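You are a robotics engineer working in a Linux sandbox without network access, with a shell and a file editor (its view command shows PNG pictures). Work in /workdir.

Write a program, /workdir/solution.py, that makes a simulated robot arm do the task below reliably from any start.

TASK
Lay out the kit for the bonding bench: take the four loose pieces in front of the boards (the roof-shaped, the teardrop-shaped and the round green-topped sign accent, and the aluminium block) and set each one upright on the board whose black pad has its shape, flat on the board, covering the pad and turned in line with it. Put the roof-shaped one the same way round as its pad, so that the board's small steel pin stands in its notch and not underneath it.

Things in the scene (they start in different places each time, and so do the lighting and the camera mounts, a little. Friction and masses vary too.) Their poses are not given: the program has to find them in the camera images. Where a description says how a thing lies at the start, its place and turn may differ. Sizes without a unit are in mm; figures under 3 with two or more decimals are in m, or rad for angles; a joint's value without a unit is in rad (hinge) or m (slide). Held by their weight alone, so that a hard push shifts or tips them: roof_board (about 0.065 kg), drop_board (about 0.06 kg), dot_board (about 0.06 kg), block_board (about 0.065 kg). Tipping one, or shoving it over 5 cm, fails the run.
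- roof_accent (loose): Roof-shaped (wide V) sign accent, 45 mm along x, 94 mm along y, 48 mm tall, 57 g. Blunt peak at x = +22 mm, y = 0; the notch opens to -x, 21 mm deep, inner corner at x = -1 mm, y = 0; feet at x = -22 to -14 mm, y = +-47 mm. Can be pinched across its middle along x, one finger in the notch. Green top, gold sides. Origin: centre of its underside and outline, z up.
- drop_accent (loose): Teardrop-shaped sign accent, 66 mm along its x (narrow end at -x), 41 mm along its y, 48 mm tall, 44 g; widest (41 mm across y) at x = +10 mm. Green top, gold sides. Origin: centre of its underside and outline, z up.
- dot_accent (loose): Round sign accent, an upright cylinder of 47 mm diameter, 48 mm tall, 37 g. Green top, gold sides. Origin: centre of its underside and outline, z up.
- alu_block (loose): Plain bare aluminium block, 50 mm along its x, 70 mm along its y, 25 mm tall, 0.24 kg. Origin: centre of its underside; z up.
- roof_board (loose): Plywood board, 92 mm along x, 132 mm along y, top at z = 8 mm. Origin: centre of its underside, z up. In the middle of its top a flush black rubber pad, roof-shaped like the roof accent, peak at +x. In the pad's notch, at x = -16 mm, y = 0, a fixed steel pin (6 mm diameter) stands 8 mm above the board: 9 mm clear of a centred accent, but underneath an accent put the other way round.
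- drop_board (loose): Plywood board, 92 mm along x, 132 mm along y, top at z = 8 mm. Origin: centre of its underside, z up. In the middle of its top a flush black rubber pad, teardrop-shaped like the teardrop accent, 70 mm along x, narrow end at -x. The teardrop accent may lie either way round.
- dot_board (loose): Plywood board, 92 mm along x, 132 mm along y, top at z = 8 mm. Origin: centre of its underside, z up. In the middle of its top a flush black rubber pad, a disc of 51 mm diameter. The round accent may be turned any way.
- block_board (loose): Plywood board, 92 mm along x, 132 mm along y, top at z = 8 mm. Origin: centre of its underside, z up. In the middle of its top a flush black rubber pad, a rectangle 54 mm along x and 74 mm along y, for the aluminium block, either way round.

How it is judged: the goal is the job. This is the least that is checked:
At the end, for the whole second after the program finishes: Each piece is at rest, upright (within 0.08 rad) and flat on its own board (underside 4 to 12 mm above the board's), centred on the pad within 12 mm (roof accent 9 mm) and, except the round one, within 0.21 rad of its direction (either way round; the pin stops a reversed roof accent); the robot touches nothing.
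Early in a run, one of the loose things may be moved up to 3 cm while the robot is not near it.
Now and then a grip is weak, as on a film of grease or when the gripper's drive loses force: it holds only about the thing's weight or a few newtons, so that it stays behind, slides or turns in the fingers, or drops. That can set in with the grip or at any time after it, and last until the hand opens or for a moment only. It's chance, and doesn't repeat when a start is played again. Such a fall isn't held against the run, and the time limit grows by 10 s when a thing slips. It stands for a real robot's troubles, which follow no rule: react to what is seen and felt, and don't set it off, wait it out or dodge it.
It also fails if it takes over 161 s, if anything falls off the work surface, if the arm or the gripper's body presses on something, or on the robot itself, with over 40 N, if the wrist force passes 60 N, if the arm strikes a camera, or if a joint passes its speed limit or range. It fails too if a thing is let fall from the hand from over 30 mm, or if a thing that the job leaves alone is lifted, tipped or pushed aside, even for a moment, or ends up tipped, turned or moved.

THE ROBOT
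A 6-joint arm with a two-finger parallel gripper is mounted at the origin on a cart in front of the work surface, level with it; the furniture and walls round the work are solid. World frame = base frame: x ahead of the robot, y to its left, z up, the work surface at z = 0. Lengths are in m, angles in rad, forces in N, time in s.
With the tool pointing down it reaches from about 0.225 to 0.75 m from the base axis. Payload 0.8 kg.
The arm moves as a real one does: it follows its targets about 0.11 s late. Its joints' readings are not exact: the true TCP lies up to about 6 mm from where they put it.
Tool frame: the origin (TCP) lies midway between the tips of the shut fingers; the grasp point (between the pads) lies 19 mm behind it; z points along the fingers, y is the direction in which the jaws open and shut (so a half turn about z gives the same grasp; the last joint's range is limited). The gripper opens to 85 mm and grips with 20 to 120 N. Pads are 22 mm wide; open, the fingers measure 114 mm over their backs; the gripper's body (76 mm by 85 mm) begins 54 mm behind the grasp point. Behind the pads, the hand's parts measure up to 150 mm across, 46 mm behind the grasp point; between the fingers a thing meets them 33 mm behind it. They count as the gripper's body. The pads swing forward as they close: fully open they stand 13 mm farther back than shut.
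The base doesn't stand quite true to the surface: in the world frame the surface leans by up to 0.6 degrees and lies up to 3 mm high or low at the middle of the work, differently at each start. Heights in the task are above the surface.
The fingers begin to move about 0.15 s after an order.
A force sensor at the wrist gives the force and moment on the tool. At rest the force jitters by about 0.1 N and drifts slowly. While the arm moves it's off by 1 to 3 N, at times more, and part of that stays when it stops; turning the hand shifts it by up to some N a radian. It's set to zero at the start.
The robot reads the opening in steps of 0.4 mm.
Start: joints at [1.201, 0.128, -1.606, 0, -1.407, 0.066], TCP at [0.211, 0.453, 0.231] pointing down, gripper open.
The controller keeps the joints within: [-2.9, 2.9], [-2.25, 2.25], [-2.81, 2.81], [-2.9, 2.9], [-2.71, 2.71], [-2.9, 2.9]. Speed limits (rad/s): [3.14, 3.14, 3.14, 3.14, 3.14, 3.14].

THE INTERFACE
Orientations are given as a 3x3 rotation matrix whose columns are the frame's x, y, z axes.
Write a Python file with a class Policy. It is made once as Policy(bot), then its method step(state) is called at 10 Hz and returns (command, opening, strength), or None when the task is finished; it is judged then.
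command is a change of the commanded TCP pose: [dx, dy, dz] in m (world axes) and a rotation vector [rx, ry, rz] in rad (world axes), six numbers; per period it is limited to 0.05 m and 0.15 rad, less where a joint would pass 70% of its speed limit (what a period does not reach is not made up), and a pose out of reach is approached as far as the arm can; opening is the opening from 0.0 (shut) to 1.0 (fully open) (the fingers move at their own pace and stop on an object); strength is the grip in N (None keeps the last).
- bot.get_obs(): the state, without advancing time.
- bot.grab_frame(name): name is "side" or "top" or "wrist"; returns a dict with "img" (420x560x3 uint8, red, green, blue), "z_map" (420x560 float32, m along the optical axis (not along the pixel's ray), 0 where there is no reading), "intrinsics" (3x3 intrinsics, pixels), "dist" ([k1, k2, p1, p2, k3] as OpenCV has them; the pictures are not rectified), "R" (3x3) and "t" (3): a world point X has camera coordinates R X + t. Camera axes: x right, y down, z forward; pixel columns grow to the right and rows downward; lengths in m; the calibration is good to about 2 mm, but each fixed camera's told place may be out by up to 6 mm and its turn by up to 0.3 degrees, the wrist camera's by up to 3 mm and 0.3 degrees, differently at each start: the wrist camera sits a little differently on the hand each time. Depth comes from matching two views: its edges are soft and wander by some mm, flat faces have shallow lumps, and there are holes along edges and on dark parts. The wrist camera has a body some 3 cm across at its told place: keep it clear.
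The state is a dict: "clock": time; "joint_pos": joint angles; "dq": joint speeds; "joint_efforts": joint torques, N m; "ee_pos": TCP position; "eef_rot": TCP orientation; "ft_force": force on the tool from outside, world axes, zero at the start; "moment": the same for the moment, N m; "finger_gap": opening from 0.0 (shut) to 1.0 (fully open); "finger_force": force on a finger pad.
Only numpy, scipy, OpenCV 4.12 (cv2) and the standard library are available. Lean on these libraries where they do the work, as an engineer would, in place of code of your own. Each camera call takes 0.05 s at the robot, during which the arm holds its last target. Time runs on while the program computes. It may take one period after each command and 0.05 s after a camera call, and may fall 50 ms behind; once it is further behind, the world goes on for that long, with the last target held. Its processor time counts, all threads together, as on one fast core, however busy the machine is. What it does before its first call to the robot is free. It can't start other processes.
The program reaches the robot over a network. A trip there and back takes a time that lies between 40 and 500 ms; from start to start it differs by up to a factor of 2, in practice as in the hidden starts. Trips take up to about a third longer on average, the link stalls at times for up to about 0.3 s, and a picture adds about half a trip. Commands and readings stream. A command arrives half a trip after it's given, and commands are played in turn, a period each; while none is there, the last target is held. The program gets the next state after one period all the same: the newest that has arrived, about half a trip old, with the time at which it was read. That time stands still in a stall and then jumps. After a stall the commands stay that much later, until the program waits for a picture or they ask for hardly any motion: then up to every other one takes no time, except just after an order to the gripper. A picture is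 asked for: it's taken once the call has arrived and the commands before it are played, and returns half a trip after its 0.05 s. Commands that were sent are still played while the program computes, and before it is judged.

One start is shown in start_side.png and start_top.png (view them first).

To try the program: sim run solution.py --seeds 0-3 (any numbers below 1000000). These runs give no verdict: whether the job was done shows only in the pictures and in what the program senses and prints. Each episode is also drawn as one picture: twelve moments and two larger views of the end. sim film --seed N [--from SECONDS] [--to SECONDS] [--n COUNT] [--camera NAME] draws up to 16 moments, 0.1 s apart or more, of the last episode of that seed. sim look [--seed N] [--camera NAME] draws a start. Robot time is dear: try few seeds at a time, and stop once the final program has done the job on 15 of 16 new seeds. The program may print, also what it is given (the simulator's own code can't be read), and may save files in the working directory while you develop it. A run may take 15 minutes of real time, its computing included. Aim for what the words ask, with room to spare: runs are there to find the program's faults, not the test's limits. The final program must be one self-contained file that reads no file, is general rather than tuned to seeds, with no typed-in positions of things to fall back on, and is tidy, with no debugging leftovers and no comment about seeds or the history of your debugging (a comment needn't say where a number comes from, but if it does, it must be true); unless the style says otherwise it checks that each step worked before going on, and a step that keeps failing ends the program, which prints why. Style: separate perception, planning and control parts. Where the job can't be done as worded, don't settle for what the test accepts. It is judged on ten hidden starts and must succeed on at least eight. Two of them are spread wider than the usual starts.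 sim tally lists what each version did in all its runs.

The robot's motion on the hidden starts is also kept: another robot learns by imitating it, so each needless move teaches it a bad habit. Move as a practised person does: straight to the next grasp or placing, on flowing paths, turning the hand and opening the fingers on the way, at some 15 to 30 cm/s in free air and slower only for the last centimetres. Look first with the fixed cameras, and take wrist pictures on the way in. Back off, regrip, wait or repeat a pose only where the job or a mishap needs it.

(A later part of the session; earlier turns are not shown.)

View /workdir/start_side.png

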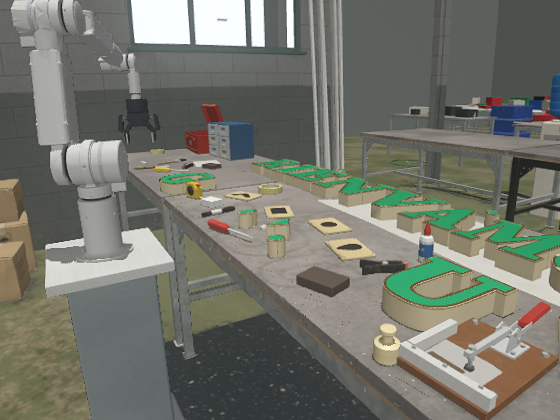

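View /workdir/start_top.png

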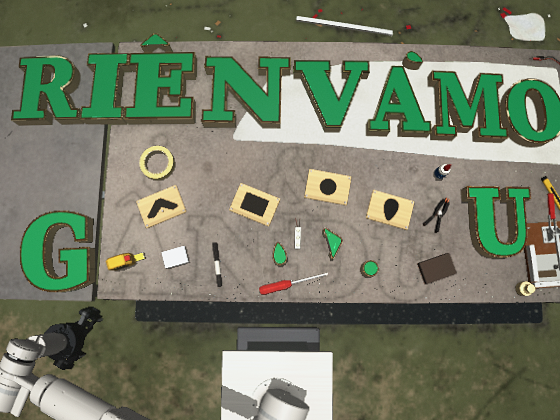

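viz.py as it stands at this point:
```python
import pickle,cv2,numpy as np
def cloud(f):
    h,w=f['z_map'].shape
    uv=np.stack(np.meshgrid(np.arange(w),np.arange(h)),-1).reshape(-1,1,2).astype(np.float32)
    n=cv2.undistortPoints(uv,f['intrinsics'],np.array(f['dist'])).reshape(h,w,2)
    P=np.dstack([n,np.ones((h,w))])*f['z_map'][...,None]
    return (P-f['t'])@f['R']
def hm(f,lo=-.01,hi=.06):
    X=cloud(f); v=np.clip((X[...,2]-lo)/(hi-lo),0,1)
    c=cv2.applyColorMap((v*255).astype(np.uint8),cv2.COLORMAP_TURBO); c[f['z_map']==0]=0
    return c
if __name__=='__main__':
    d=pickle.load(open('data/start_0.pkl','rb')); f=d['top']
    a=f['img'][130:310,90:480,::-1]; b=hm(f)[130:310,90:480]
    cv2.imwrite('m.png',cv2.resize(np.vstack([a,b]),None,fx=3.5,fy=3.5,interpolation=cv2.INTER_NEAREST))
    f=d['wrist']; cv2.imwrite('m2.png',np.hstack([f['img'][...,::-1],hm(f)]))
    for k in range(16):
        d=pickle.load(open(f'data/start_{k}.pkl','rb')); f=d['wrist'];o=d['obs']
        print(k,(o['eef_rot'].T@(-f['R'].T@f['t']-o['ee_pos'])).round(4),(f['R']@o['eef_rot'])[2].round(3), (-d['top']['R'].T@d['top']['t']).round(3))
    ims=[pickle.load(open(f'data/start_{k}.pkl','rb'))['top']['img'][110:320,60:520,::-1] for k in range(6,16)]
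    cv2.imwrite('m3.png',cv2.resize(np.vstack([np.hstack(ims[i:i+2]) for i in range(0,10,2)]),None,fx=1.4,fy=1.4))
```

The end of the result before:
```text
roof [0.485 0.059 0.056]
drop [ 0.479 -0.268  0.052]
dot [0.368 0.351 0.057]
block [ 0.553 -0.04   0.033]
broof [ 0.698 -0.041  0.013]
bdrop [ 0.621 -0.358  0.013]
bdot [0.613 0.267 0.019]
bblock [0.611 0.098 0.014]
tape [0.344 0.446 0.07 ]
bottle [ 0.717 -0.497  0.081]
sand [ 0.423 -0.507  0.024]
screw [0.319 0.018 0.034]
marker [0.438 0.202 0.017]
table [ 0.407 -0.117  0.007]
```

```bash
cd /workdir; mkdir -p ex; cat > explore.py <<'E'
import numpy as np, pickle
from scipy.spatial.transform import Rotation as Ro
class Policy:
    def __init__(s,bot):
        s.bot=bot; o=bot.get_obs(); s.p=o['ee_pos'].copy(); s.R=o['eef_rot'].copy(); s.g=1.; s.log=[]; s.fr={}; s.gen=s.run()
    def go(s,p,yaw,v=0.25):
        R=Ro.from_euler('z',yaw).as_matrix()@np.diag([1,-1,-1.])
        d=np.array(p)-s.p; w=Ro.from_matrix(R@s.R.T).as_rotvec()
        n=int(max(np.linalg.norm(d)/v*1.5,np.linalg.norm(w)/1.2*1.5,.3)*10)+1
        u=(1-np.cos(np.linspace(0,np.pi,n+1)))/2
        for k in np.diff(u):
            s.p=s.p+d*k; s.R=Ro.from_rotvec(w*k).as_matrix()@s.R
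            yield np.r_[d*k,w*k]
    def wait(s,n):
        for _ in range(n): yield np.zeros(6)
    def pic(s,n,cam='wrist'):
        s.fr[n]=s.bot.grab_frame(cam); s.fr[n]['obs']=s.bot.get_obs(); s.fr[n]['cmd']=(s.p.copy(),s.R.copy())
    def run(s):
        yield from s.go([.368,.351,.12],0.7); s.pic('dot_a'); s.pic('dot_b');s.pic('dot_c')
        yield from s.go([.61,.267,.12],0.); s.pic('bdot')
        yield from s.go([.61,.098,.12],0.); s.pic('bblock')
        yield from s.go([.66,-.04,.10],-.45); s.pic('broof_a'); s.pic('broof_b')
        yield from s.go([.60,-.358,.10],0.); s.pic('bdrop_a');s.pic('bdrop_b')
        yield from s.go([.479,-.268,.09],0.);s.pic('drop_a'); s.pic('drop_b')
        yield from s.go([.553,-.04,.10],0.6); s.pic('block_a'); s.pic('block_b')
        s.g=.7
        yield from s.go([.483,.059,.09],-1.47); s.pic('roof_a'); s.pic('roof_b')
        yield from s.go([.483,.059,.025],-1.47,.1)
        s.g=0.
        yield from s.wait(12); s.pic('grip'); s.pic('griptop','top')
        yield from s.go([.483,.059,.07],-1.47,.1); s.pic('held')
        yield from s.go([.483,.059,.028],-1.47,.1)
        for _ in range(14):
            s.p[2]-=.0005
            yield np.array([0,0,-.0005,0,0,0])
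        yield from s.wait(5)
        s.g=.6
        yield from s.wait(8); s.pic('rel')
        yield from s.go([.483,.059,.1],-1.47,.1)
        pickle.dump((s.fr,s.log),open('/workdir/ex/e0.pkl','wb'))
    def step(s,st):
        s.log.append((st,s.p.copy(),s.g))
        c=next(s.gen,None)
        return None if c is None else (c,s.g,25)
E
sim run explore.py --seeds 0-0
python3 - <<'E'
import pickle,numpy as np,cv2
from viz import hm
np.set_printoptions(precision=4,suppress=True,linewidth=200)
fr,log=pickle.load(open('ex/e0.pkl','rb'))
for n,f in fr.items():
    p,R=f['cmd']; print(n,f['obs']['clock'],'cam in cmd tool',R.T@(-f['R'].T@f['t']-p), f['obs']['ee_pos']-p)
for st,p,g in log[-85:]: print(round(st['clock'],2),p[2].round(4),st['ee_pos'],g,round(st['finger_gap']*85,1),round(st['finger_force'],1),st['ft_force'].round(1))
ns=['dot_a','bdot','bblock','broof_b','bdrop_b','drop_b','block_b','roof_b','held']
cv2.imwrite('m.png',np.vstack([np.hstack([fr[n]['img'][...,::-1] for n in ns[i:i+3]]) for i in (0,3,6)]))
cv2.imwrite('m2.png',np.vstack([np.hstack([hm(fr[n],-.01,.11 if n=='held' else .06) for n in ns[i:i+3]]) for i in (0,3,6)]))
E
```

View /workdir/m.png

View /workdir/m2.png

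```text
seed 0: ran (28.93 s)
  peaks (forces smoothed over 0.04 s; joint_speed as a share of its limit): {'wrist_N': 31.18, 'joint_speed': 0.42}
seed 0 drawn, picture: /workdir/pics/film_18_0.png
1 run
dot_a 1.6667 cam in cmd tool [ 0.0757  0.0065 -0.145 ] [-0.0003  0.0002  0.0005]
dot_b 2.0917 cam in cmd tool [ 0.0765  0.0097 -0.1431] [-0.0002  0.0002  0.0003]
dot_c 2.45 cam in cmd tool [ 0.0767  0.0097 -0.143 ] [0.     0.0004 0.0004]
bdot 4.4917 cam in cmd tool [ 0.0743  0.0091 -0.1424] [ 0.0002 -0.0002  0.0002]
bblock 6.0 cam in cmd tool [ 0.0767  0.0058 -0.1433] [0.0003 0.0004 0.0005]
broof_a 7.3333 cam in cmd tool [ 0.0729  0.0051 -0.1435] [0.     0.0002 0.0002]
broof_b 7.7417 cam in cmd tool [ 0.0764  0.0098 -0.1431] [0.0002 0.0004 0.0005]
bdrop_a 10.1667 cam in cmd tool [ 0.0766  0.0079 -0.1432] [0.0001 0.0004 0.0005]
bdrop_b 10.5417 cam in cmd tool [ 0.0767  0.0095 -0.1432] [0.0002 0.0004 0.0005]
drop_a 11.925 cam in cmd tool [ 0.0804  0.0134 -0.1437] [ 0.0003 -0.0004  0.0007]
drop_b 12.3 cam in cmd tool [ 0.0768  0.0101 -0.1431] [0.0002 0.0002 0.0002]
block_a 14.225 cam in cmd tool [ 0.0742  0.0121 -0.1431] [0.     0.0001 0.0004]
block_b 14.6167 cam in cmd tool [ 0.0766  0.01   -0.1431] [0.0001 0.0001 0.0004]
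roof_a 17.6417 cam in cmd tool [ 0.0768  0.0084 -0.1432] [0.0002 0.0003 0.0004]
roof_b 18.0 cam in cmd tool [ 0.0762  0.0098 -0.1431] [0.0002 0.0003 0.0004]
grip 20.675 cam in cmd tool [ 0.0762  0.0096 -0.1435] [0.0005 0.0003 0.0008]
griptop 21.025 cam in cmd tool [ 0.0486  0.1602 -1.3132] [0.0005 0.0003 0.0008]
held 22.1333 cam in cmd tool [ 0.0762  0.0096 -0.1405] [0.0003 0.0003 0.0003]
rel 26.0833 cam in cmd tool [ 0.0762  0.01   -0.1428] [-0.0001  0.0003  0.0001]
16.27 0.0927 [0.5187 0.0092 0.0955] 0.7 59.7 0.0 [  6.9 -10.2  -0.5]
16.4 0.0922 [0.5134 0.0166 0.0947] 0.7 59.7 0.0 [  5.  -11.5   0.5]
16.51 0.0917 [0.5089 0.023  0.0941] 0.7 59.7 0.0 [  6.1 -10.9   0.6]
16.62 0.0913 [0.5046 0.0291 0.0935] 0.7 59.7 0.0 [  4.9 -12.9  -0.7]
16.71 0.0909 [0.5013 0.0337 0.093 ] 0.7 59.7 0.0 [  4.5 -12.3   0.1]
16.82 0.0906 [0.4976 0.039  0.0925] 0.7 59.7 0.0 [  4.5 -13.4   0.7]
16.92 0.0903 [0.4943 0.0436 0.092 ] 0.7 59.7 0.0 [  3.7 -14.4  -0.6]
17.02 0.0901 [0.4914 0.0477 0.0916] 0.7 59.7 0.0 [  2.8 -14.8   0.5]
17.09 0.09 [0.4895 0.0504 0.0913] 0.7 59.7 0.0 [  3.  -15.2   0.8]
17.22 0.09 [0.4868 0.0542 0.091 ] 0.7 59.7 0.0 [  2.2 -15.5  -0.4]
18.12 0.0884 [0.4832 0.0593 0.0904] 0.7 59.7 0.0 [  1.2 -15.6  -0.2]
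18.21 0.0838 [0.4832 0.0593 0.0904] 0.7 59.7 0.0 [  0.9 -15.6  -0.3]
18.28 0.0766 [0.4832 0.0593 0.0904] 0.7 59.7 0.0 [  1.3 -15.7  -0.3]
18.38 0.0675 [0.4834 0.0593 0.0901] 0.7 59.7 0.0 [  1.2 -15.6   0.2]
18.5 0.0575 [0.4836 0.0594 0.0879] 0.7 59.7 0.0 [  1.  -15.9   0.4]
18.61 0.0475 [0.4835 0.0594 0.0817] 0.7 59.7 0.0 [  1.  -14.9  -0.2]
18.72 0.0384 [0.4832 0.0593 0.0743] 0.7 59.7 0.0 [  1.3 -15.5   0.4]
18.81 0.0312 [0.4834 0.0593 0.0663] 0.7 59.7 0.0 [  1.8 -14.3   0.7]
18.9 0.0266 [0.4832 0.0593 0.057 ] 0.7 59.7 0.0 [  1.6 -15.4   0.1]
19.01 0.025 [0.483  0.0592 0.0463] 0.7 59.7 0.0 [  0.9 -16.2  -0.5]
19.12 0.025 [0.4829 0.0592 0.037 ] 0.0 59.7 0.0 [  0.7 -15.7   0.7]
19.2 0.025 [0.4829 0.0592 0.0314] 0.0 59.7 0.0 [  0.8 -15.6   0.5]
19.28 0.025 [0.4829 0.0592 0.0277] 0.0 59.7 0.0 [  0.8 -15.5  -0.4]
19.38 0.025 [0.483  0.0593 0.0258] 0.0 59.7 0.0 [  0.8 -15.8  -0.5]
19.52 0.025 [0.4832 0.0593 0.0256] 0.0 49.9 0.0 [  1.2 -15.6   0.1]
19.61 0.025 [0.4833 0.0593 0.0256] 0.0 36.3 0.0 [  1.3 -15.5  -0.1]
19.69 0.025 [0.4835 0.0593 0.0258] 0.0 30.0 22.9 [ -0.2 -15.4   7.6]
19.8 0.025 [0.4835 0.0593 0.0258] 0.0 30.0 22.9 [ -0.3 -15.    7.9]
19.92 0.025 [0.4835 0.0593 0.0258] 0.0 30.0 22.9 [ -0.3 -15.3   7.8]
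20.01 0.025 [0.4835 0.0593 0.0258] 0.0 30.0 22.9 [ -0.5 -15.2   7.7]
20.1 0.025 [0.4835 0.0593 0.0258] 0.0 30.0 22.9 [ -0.5 -15.3   7.9]
20.21 0.025 [0.4835 0.0593 0.0258] 0.0 30.0 22.9 [ -0.3 -15.2   7.8]
21.15 0.0272 [0.4835 0.0593 0.0258] 0.0 30.0 22.9 [ -0.3 -15.2   7.8]
21.24 0.0335 [0.4835 0.0593 0.0258] 0.0 30.0 22.9 [ -0.4 -15.3   7.8]
21.33 0.0425 [0.4835 0.0593 0.0258] 0.0 30.0 22.9 [ -0.1 -15.3   7.8]
21.45 0.0525 [0.483  0.0592 0.0263] 0.0 30.0 23.2 [  1.4 -15.5  -0.9]
21.53 0.0615 [0.4817 0.059  0.0293] 0.0 30.0 23.2 [  0.3 -15.2  -0.9]
21.66 0.0678 [0.4823 0.0591 0.0398] 0.0 30.0 23.2 [  1.  -14.8  -1.2]
21.73 0.07 [0.4829 0.0592 0.0476] 0.0 30.0 23.2 [  1.5 -15.2  -0.5]
22.15 0.0679 [0.4832 0.0592 0.0703] 0.0 30.0 23.2 [  1.  -15.5  -0.9]
22.15 0.0621 [0.4832 0.0592 0.0703] 0.0 30.0 23.2 [  1.  -15.5  -0.9]
22.37 0.0537 [0.4831 0.0593 0.0703] 0.0 30.0 23.2 [  1.3 -15.2  -0.5]
22.5 0.0443 [0.4831 0.0593 0.0703] 0.0 30.0 23.2 [  1.3 -15.4  -0.7]
22.62 0.0359 [0.4835 0.0594 0.0698] 0.0 30.0 23.2 [  0.7 -15.9  -0.2]
22.73 0.0301 [0.4844 0.0595 0.0657] 0.0 30.0 23.2 [  1.  -15.8   0.4]
22.82 0.028 [0.4838 0.0594 0.0576] 0.0 30.0 23.2 [  1.5 -14.7  -0.6]
22.93 0.0275 [0.4833 0.0593 0.048 ] 0.0 30.0 23.2 [  0.8 -15.    0.2]
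22.97 0.027 [0.4831 0.0593 0.0441] 0.0 30.0 23.2 [  0.2 -15.7  -0.9]
23.12 0.0265 [0.4828 0.0592 0.0324] 0.0 30.0 23.2 [  1.  -15.3  -0.3]
23.22 0.026 [0.4828 0.0593 0.0292] 0.0 30.0 23.2 [  1.  -15.3  -0.6]
23.31 0.0255 [0.4831 0.0593 0.0282] 0.0 30.0 23.2 [  1.  -15.2  -0.5]
23.42 0.025 [0.4834 0.0594 0.0279] 0.0 30.0 23.2 [  1.1 -15.3  -0.4]
23.51 0.0245 [0.4834 0.0594 0.0275] 0.0 30.0 23.2 [  1.2 -15.2  -0.4]
23.63 0.024 [0.4832 0.0593 0.0267] 0.0 30.0 23.2 [  1.3 -15.6  -0.6]
23.73 0.0235 [0.4832 0.0593 0.0261] 0.0 30.0 23.2 [  1.1 -15.8  -0.4]
23.81 0.023 [0.4832 0.0593 0.0258] 0.0 30.0 23.8 [  0.6 -15.7   3.4]
23.93 0.0225 [0.4834 0.0594 0.0258] 0.0 30.0 24.4 [ -0.6 -16.    8.4]
24.02 0.022 [0.4834 0.0594 0.0258] 0.0 30.0 24.9 [ -1.8 -15.8  12. ]
24.06 0.0215 [0.4834 0.0593 0.0258] 0.0 30.0 25.1 [ -2.3 -16.   13.3]
24.06 0.021 [0.4834 0.0593 0.0258] 0.0 30.0 25.1 [ -2.3 -16.   13.3]
24.28 0.021 [0.4838 0.0594 0.0257] 0.0 30.0 25.8 [ -3.7 -16.5  20.5]
24.43 0.021 [0.4841 0.0594 0.0257] 0.0 30.0 26.3 [ -4.8 -16.7  24.3]
24.5 0.021 [0.4843 0.0594 0.0257] 0.0 30.0 26.4 [ -5.4 -16.7  25.6]
24.6 0.021 [0.4844 0.0595 0.0257] 0.0 30.0 26.8 [ -6.1 -16.4  28.6]
24.73 0.021 [0.4847 0.0595 0.0257] 0.0 30.0 27.0 [ -7.1 -16.3  30.3]
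24.82 0.021 [0.4847 0.0595 0.0257] 0.6 30.0 27.0 [ -7.  -16.4  30.3]
24.93 0.021 [0.4847 0.0595 0.0257] 0.6 30.0 27.0 [ -6.9 -16.3  30.3]
25.0 0.021 [0.4847 0.0595 0.0257] 0.6 30.0 27.0 [ -7.  -16.4  30.3]
25.1 0.021 [0.4847 0.0595 0.0257] 0.6 30.0 27.0 [ -6.9 -16.6  30.4]
25.23 0.021 [0.485  0.0596 0.0236] 0.6 38.2 0.0 [  1.5 -16.1  -0.6]
25.33 0.021 [0.4834 0.0593 0.0212] 0.6 50.7 0.0 [  0.9 -15.5  -0.1]
25.42 0.021 [0.4831 0.0593 0.0211] 0.6 51.1 0.0 [  1.4 -15.4   0.2]
25.53 0.021 [0.483  0.0593 0.0211] 0.6 51.1 0.0 [  1.2 -15.5   0.3]
26.18 0.0223 [0.4829 0.0592 0.0211] 0.6 51.1 0.0 [  1.3 -15.5   0.2]
26.28 0.0263 [0.4829 0.0593 0.0211] 0.6 51.1 0.0 [  1.3 -15.5   0.3]
26.35 0.0326 [0.4829 0.0593 0.0211] 0.6 51.1 0.0 [  1.4 -15.5   0.3]
26.48 0.0407 [0.4822 0.0591 0.0214] 0.6 51.1 0.0 [  1.4 -15.6   0.2]
26.53 0.0503 [0.4817 0.0591 0.0224] 0.6 51.1 0.0 [  1.3 -15.4  -0.5]
26.67 0.0605 [0.482  0.0591 0.0293] 0.6 51.1 0.0 [  1.3 -14.9   0.1]
26.76 0.0707 [0.4826 0.0592 0.0366] 0.6 51.1 0.0 [  1.  -16.3  -0.7]
26.88 0.0802 [0.483  0.0593 0.0474] 0.6 51.1 0.0 [  0.5 -15.5  -0.2]
26.92 0.0884 [0.4831 0.0593 0.0516] 0.6 51.1 0.0 [  1.2 -15.   -0.5]
26.92 0.0947 [0.4831 0.0593 0.0516] 0.6 51.1 0.0 [  1.2 -15.   -0.5]
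27.18 0.0987 [0.4834 0.0594 0.0773] 0.6 51.1 0.0 [  0.8 -15.8   1. ]
27.27 0.1 [0.4839 0.0595 0.0811] 0.6 51.1 0.0 [  1.7 -15.5  -0.1]
```

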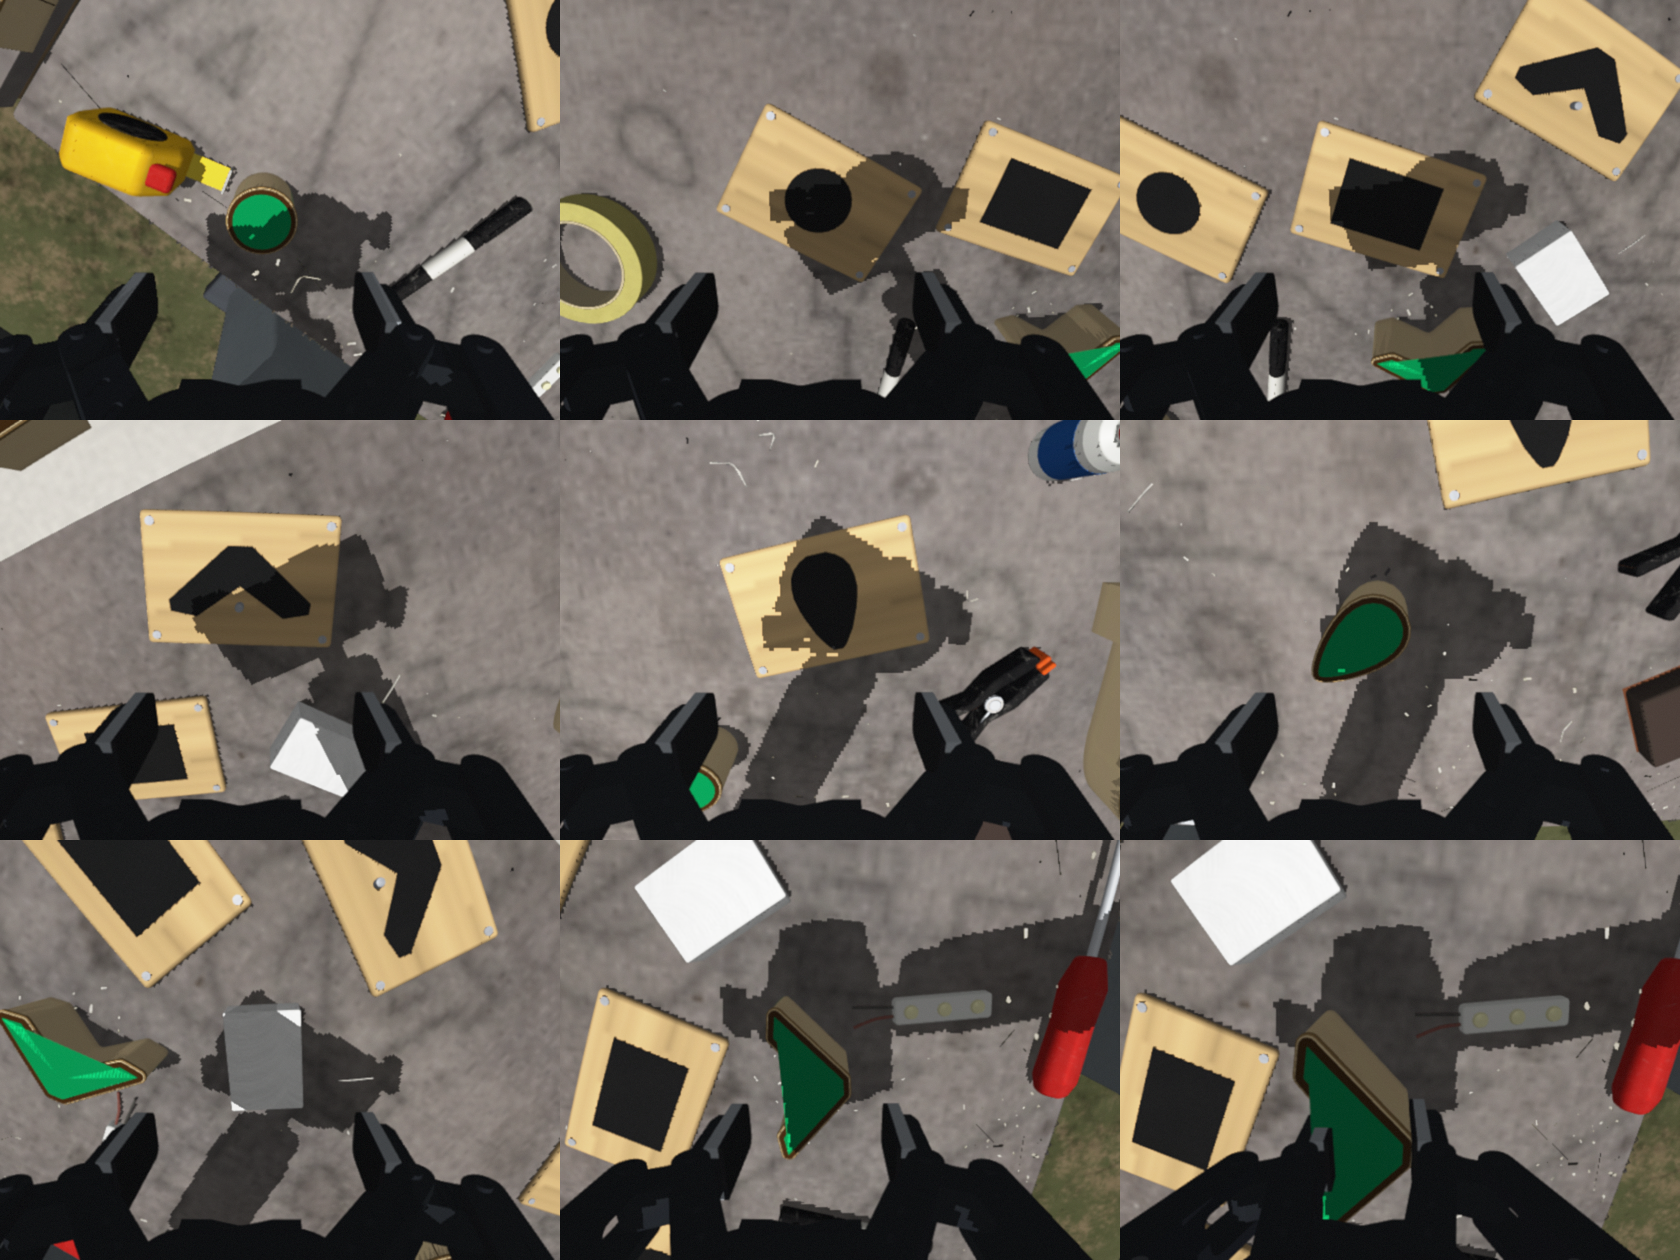

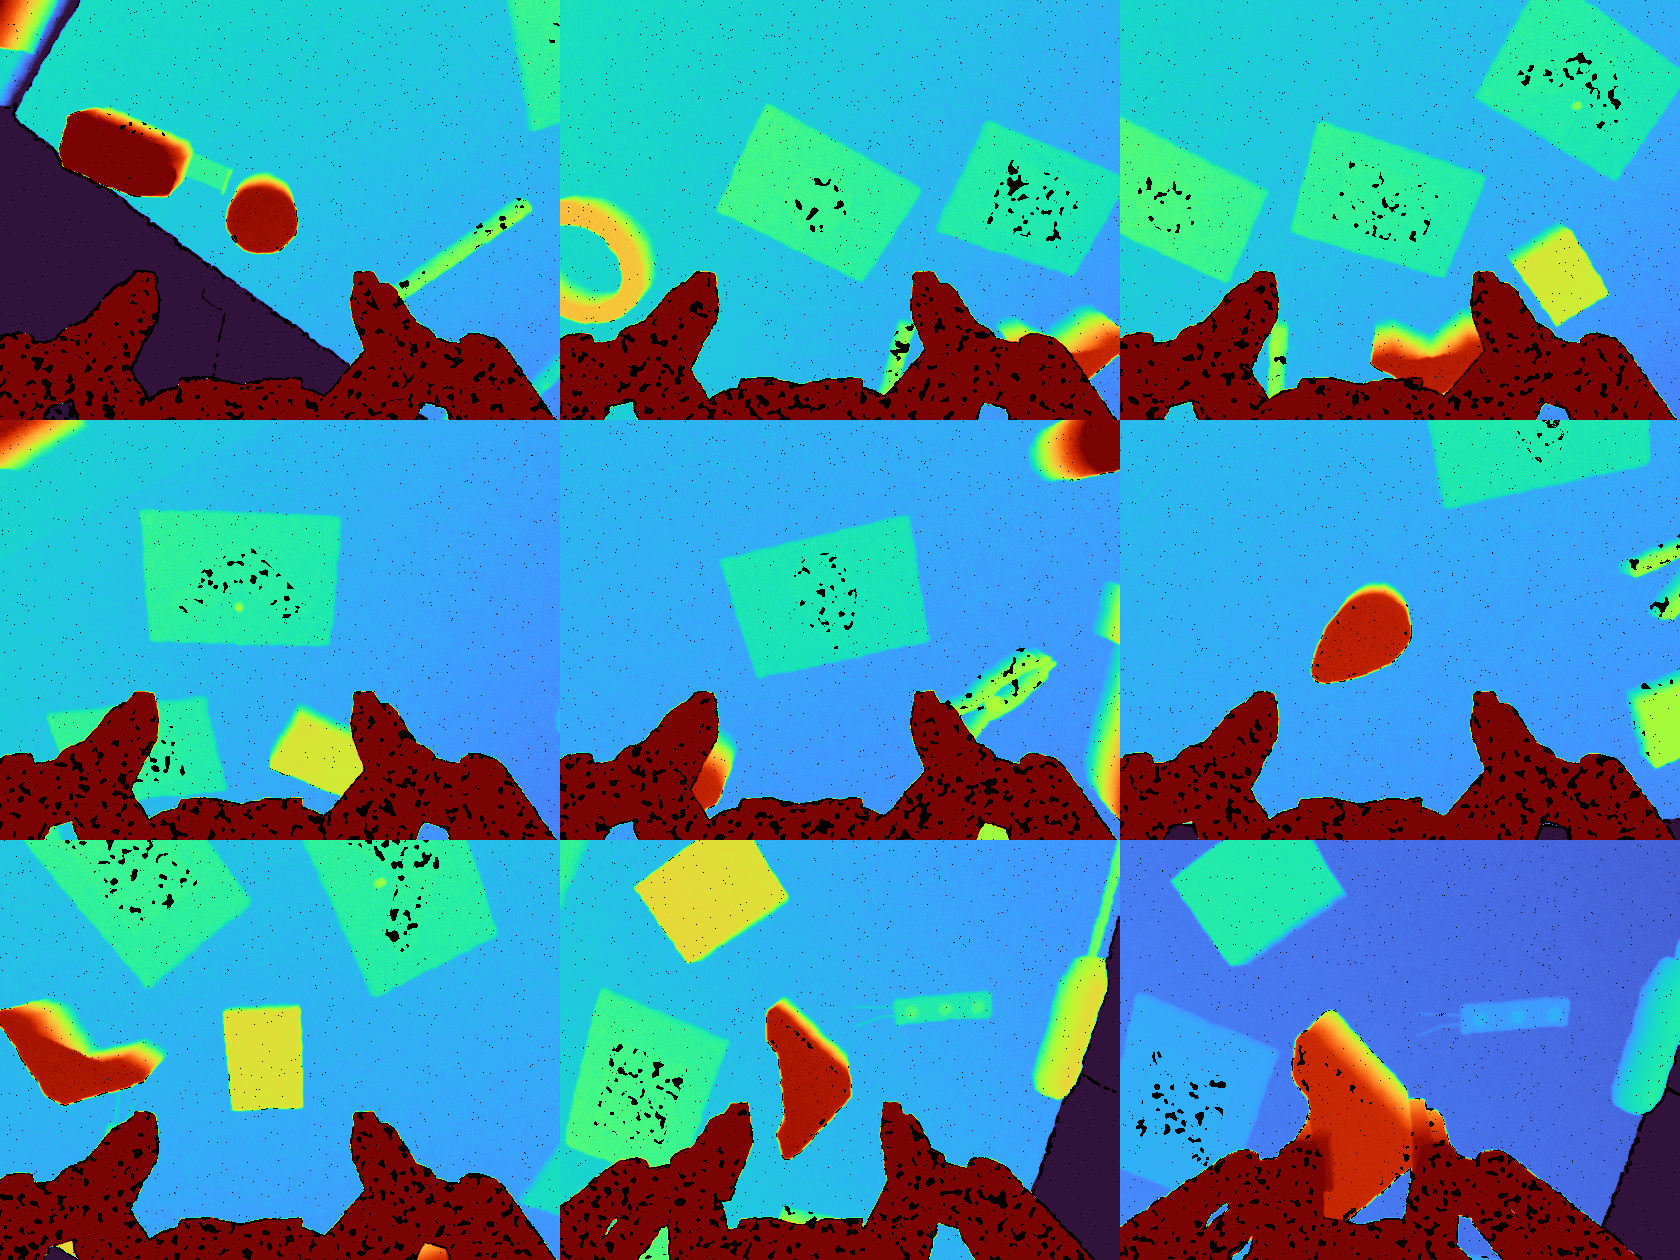

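```bash
cd /workdir; cat > ortho.py <<'E'
import pickle,numpy as np,cv2
from viz import cloud
np.set_printoptions(precision=1,suppress=True,linewidth=200)
fr,log=pickle.load(open('ex/e0.pkl','rb'))
def ortho(f,c,z,yaw,img):
    g=(np.arange(560)-280)*.00025
    a,b=np.meshgrid(g,-g)
    P=np.dstack([c[0]+np.cos(yaw)*a-np.sin(yaw)*b,c[1]+np.sin(yaw)*a+np.cos(yaw)*b,a*0+z]).reshape(-1,3)
    uv,_=cv2.projectPoints(P,cv2.Rodrigues(f['R'])[0],f['t'],f['intrinsics'],np.array(f['dist']))
    return cv2.remap(img,uv.reshape(560,560,2).astype(np.float32),None,cv2.INTER_LINEAR)
out=[]
for n,c in (('roof_b',(.485,.059)),('drop_b',(.479,-.268)),('dot_c',(.368,.351)),('block_b',(.553,-.04)),('broof_b',(.698,-.041)),('bdrop_b',(.621,-.358))):
    f=fr[n];X=cloud(f); r=np.linalg.norm(X[...,:2]-c,axis=2); ok=f['z_map']>0
    zt=np.median(X[...,2][(r<.01)&ok&(X[...,2]<.07)]); z0=np.median(X[...,2][(r<.12)&(r>.08)&ok])
    m=(abs(X[...,2]-zt)<.003)&(r<.09)&ok
    if n[0]=='b' and n!='block_b': m&=f['img'].max(2)<45
    P=X[m][:,:2]; mu=P.mean(0); w,v=np.linalg.eigh(np.cov(P.T)); ax=v[:,0 if 'roof' in n or 'block' in n else 1]
    if np.mean(((P-mu)@ax)**3)>0: ax=-ax
    yaw=np.arctan2(ax[1],ax[0]); Rm=np.array([ax,[-ax[1],ax[0]]]); Q=(P-mu)@Rm.T
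    lo,hi=np.percentile(Q,[.05,99.95],axis=0); cen=mu+(lo+hi)/2@Rm
    print(n,zt*1000,z0*1000,(hi-lo)*1000,cen*1000,yaw, np.std(X[m][:,2])*1000)
    im=ortho(f,cen,zt,yaw,cv2.convertScaleAbs(f['img'][...,::-1],alpha=2)); mm=ortho(f,cen,zt,yaw,m.astype(np.uint8)*255)>127
    cs,_=cv2.findContours(mm.astype(np.uint8),cv2.RETR_EXTERNAL,cv2.CHAIN_APPROX_NONE); cc=max(cs,key=len)
    print(((cv2.approxPolyDP(cc,3,True)[:,0]-280)*[.25,-.25]).tolist())
    cv2.drawContours(im,[cc],-1,(0,0,255),1)
    for k in range(0,560,40): cv2.line(im,(k,0),(k,559),(200,200,200),1);cv2.line(im,(0,k),(559,k),(200,200,200),1)
    out.append(im)
cv2.imwrite('m.png',np.vstack([np.hstack(out[:3]),np.hstack(out[3:])]))
for n in ('dot_c','roof_b','rel','held'):
    f=fr[n];X=cloud(f);o=f['obs'];T=(X-o['ee_pos'])@o['eef_rot']*1000; ok=(f['z_map']>0)&(f['img'].max(2)<40)
    ok=cv2.erode(ok.astype(np.uint8),np.ones((3,3)))>0
    print(n,o['finger_gap']*85)
    for z in range(0,-100,-8):
        s=ok&(T[...,2]<=z)&(T[...,2]>z-8)&(abs(T[...,0])<50)
        if s.sum()>10: print('  z',z,'y',np.percentile(T[s][:,1],[.5,99.5]),'x',np.percentile(T[s][:,0],[99.5]),'inner',np.percentile(abs(T[s][:,1]),1).round(1))
E
python3 ortho.py
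```

View /workdir/m.png

View /workdir/pics/film_18_0.png

```text
roof_b 55.898874026400506 7.51873985277405 [80.7 92.9] [487.9  63. ] 0.18342478947084367 0.7860460271185009
[[17.25, 45.75], [11.75, 41.75], [2.75, 33.0], [2.75, 31.5], [-10.5, 19.25], [-12.0, 16.0], [-18.75, 10.75], [-22.0, 6.5], [-21.5, 3.0], [-22.5, 0.25], [-21.25, -8.25], [-13.0, -16.0], [-11.0, -20.0], [-5.0, -25.5], [-5.75, -26.0], [-1.75, -29.0], [-1.25, -31.5], [3.0, -35.5], [6.75, -41.75], [13.25, -47.25], [16.5, -46.25], [18.0, -44.5], [20.0, -31.0], [14.75, -20.25], [16.5, 19.75], [22.75, 28.75], [21.25, 44.5]]
drop_b 54.06053324436784 5.769881725213478 [66.2 40.7] [ 489.  -255.4] -0.8433377205583528 0.7570110810913883
[[33.75, 0.5], [32.0, 9.25], [29.75, 12.75], [22.75, 18.5], [14.25, 20.75], [-2.0, 19.25], [-17.25, 13.75], [-29.5, 6.75], [-32.5, 1.25], [-29.75, -4.0], [-20.75, -10.25], [-9.5, -15.75], [9.5, -20.25], [12.75, -19.5], [13.0, -18.5], [13.25, -19.5], [18.5, -19.0], [25.5, -16.25], [30.0, -11.0], [33.25, -4.0]]
dot_c 57.70755233496754 9.73221344425433 [109.1  48.6] [361.8 385.5] -1.4706928069598775 0.8724170666766129
[[35.0, 25.0], [28.75, 24.75], [24.75, 22.75], [20.5, 22.25], [15.5, 18.75], [14.0, 14.75], [12.5, 14.25], [9.5, 3.5], [11.0, -6.25], [15.25, -13.25], [21.0, -17.25], [29.0, -20.75], [30.75, -18.25], [32.5, -18.5], [33.75, -20.5], [42.5, -18.25], [52.5, -7.75], [54.25, 0.25], [53.75, 7.25], [49.5, 16.75], [42.25, 22.5]]
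block_b 31.63543018461612 7.644604519605789 [135.3  99. ] [532.3 -37.8] -0.7258341127211834 0.7729450724182426
[[2.5, 50.5], [-2.5, 32.5], [-2.0, 29.0], [-4.0, 23.0], [-3.25, 20.5], [-5.75, 14.0], [-5.25, 8.75], [-9.25, -1.75], [-11.25, -16.25], [-10.25, -17.5], [-3.25, -18.25], [0.25, -20.0], [12.0, -20.5], [22.0, -24.0], [28.0, -24.5], [32.0, -26.5], [35.25, -26.25], [36.75, -16.5], [37.75, -15.75], [41.5, 0.5], [42.0, 6.75], [44.75, 15.0], [44.5, 20.5], [46.75, 26.5], [46.75, 33.0], [49.25, 40.5], [47.0, 42.0], [42.25, 41.75], [39.25, 43.25], [14.75, 47.25], [12.25, 48.75]]
broof_b 15.605385680259095 8.004102023737468 [47.3 95.2] [699.2 -42.5] 2.645378794422476 0.7485069664369697
[[15.5, 48.0], [11.0, 46.75], [2.5, 37.25], [2.75, 31.75], [-2.5, 31.0], [-6.0, 27.25], [-5.25, 23.75], [-8.25, 24.75], [-11.0, 21.75], [-14.75, 13.5], [-15.75, 13.0], [-16.5, 15.0], [-21.0, 10.25], [-19.75, 10.0], [-20.25, 6.75], [-23.5, 6.0], [-23.75, -0.5], [-23.5, -8.5], [-9.0, -24.0], [-8.0, -23.75], [-8.75, -20.25], [-5.5, -18.75], [-2.5, -21.0], [-6.5, -24.5], [-5.75, -26.75], [-7.0, -26.5], [14.0, -48.5], [20.75, -47.25], [22.0, -40.75], [20.75, -39.5], [20.0, -41.75], [18.0, -42.75], [17.5, -40.25], [22.5, -36.0], [24.25, -30.5], [8.5, -9.0], [2.75, -3.0], [1.75, 0.5], [5.75, 4.5], [5.75, 6.25], [8.5, 8.25], [23.0, 28.5], [20.5, 29.5], [20.0, 35.0], [22.75, 34.0], [20.25, 46.5]]
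bdrop_b 13.964434660525919 5.602617391615996 [68.4 43.5] [ 622.  -361.2] 0.21502550475550153 0.6768686203155052
[[34.5, 5.5], [33.5, 8.0], [30.75, 10.25], [31.25, 12.5], [24.0, 19.5], [15.25, 21.75], [7.5, 22.0], [-12.25, 16.0], [-11.75, 14.5], [-13.25, 13.0], [-15.25, 15.0], [-27.75, 8.25], [-32.75, 4.0], [-31.5, 1.5], [-32.25, -0.25], [-34.25, -0.0], [-34.25, -3.0], [-32.25, -6.0], [-19.5, -13.75], [-22.0, -10.25], [-21.0, -7.5], [-18.0, -7.5], [-18.75, -10.75], [-15.75, -13.25], [-16.75, -14.75], [-13.5, -15.5], [-10.5, -14.0], [-9.5, -15.25], [-10.5, -16.75], [-8.0, -18.25], [-4.5, -18.75], [-3.0, -17.75], [-2.25, -20.0], [-0.25, -20.5], [-0.75, -19.0], [4.0, -19.75], [4.25, -18.25], [1.75, -16.5], [3.5, -14.75], [6.25, -17.25], [5.75, -19.5], [6.75, -20.75], [4.0, -21.25], [16.25, -21.5], [22.5, -20.25], [28.25, -16.5], [31.0, -13.0], [30.5, -12.25], [33.25, -8.75], [32.5, -6.0], [34.5, -0.75]]
dot_c 85.05573770491804
  z -8 y [-44.1  36.7] x [6.1] inner 42.6
  z -16 y [-43.3  54.4] x [9.3] inner 41.7
  z -24 y [-54.8  55.9] x [9.4] inner 41.6
  z -32 y [-54.3  55.6] x [9.3] inner 41.7
  z -40 y [-54.3  55.9] x [9.8] inner 41.4
  z -48 y [-53.5  53. ] x [10.6] inner 40.5
  z -56 y [-68.8  71. ] x [12.2] inner 39.1
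  z -64 y [-70.  73.] x [12.5] inner 37.4
  z -72 y [-69.5  72. ] x [16.2] inner 1.0
  z -80 y [-39.1  71.3] x [16.4] inner 0.4
  z -88 y [-31.8  70.8] x [18.2] inner 13.5
roof_b 59.69508196721311
  z -8 y [-31.5  40.8] x [9.5] inner 28.9
  z -16 y [-41.6  42.6] x [9.6] inner 28.8
  z -24 y [-42.4  42.2] x [9.8] inner 28.8
  z -32 y [-42.2  42.7] x [9.6] inner 29.0
  z -40 y [-38.7  39.2] x [10.8] inner 28.8
  z -48 y [-55.9  59.2] x [12.5] inner 28.9
  z -56 y [-60.2  61.2] x [11.9] inner 27.3
  z -64 y [-61.3  62.8] x [15.9] inner 22.1
  z -72 y [-61.   64.4] x [16.3] inner 0.7
  z -80 y [-57.3  64.8] x [16.4] inner 0.4
  z -88 y [-52.6  65.2] x [18.3] inner 11.3
rel 51.11147540983606
  z 0 y [-124.7   38.4] x [7.8] inner 26.2
  z -8 y [-117.4   38.1] x [9.] inner 26.0
  z -16 y [-106.8   38.4] x [9.2] inner 26.0
  z -24 y [-96.7  38.9] x [9.6] inner 26.0
  z -32 y [-37.9  38.2] x [42.] inner 0.3
  z -40 y [-44.1  44.2] x [12.] inner 24.8
  z -48 y [-54.5  56.7] x [12.5] inner 24.9
  z -56 y [-57.1  57.9] x [11.9] inner 24.5
  z -64 y [-59.6  60. ] x [16.] inner 19.2
  z -72 y [-59.7  61.8] x [16.3] inner 0.8
  z -80 y [-56.7  63.9] x [16.5] inner 0.5
  z -88 y [-52.  64.] x [18.3] inner 10.2
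held 30.04262295081967
  z 0 y [15.6 27.9] x [9.6] inner 15.6
  z -8 y [-27.9  27.9] x [9.4] inner 15.6
  z -16 y [-27.4  28.1] x [9.6] inner 15.7
  z -24 y [-26.8  27.7] x [43.5] inner 0.3
  z -32 y [-24.5  26.7] x [10.8] inner 14.5
  z -40 y [-37.   41.5] x [12.5] inner 16.0
  z -48 y [-46.4  48.6] x [12.1] inner 15.4
  z -56 y [-49.5  52.3] x [14.7] inner 13.4
  z -64 y [-53.5  55.1] x [16.2] inner 10.7
  z -72 y [-57.1  58.3] x [16.2] inner 0.6
  z -80 y [-55.7  62.2] x [16.6] inner 0.6
  z -88 y [-20.4  21.6] x [18.4] inner 8.3
```

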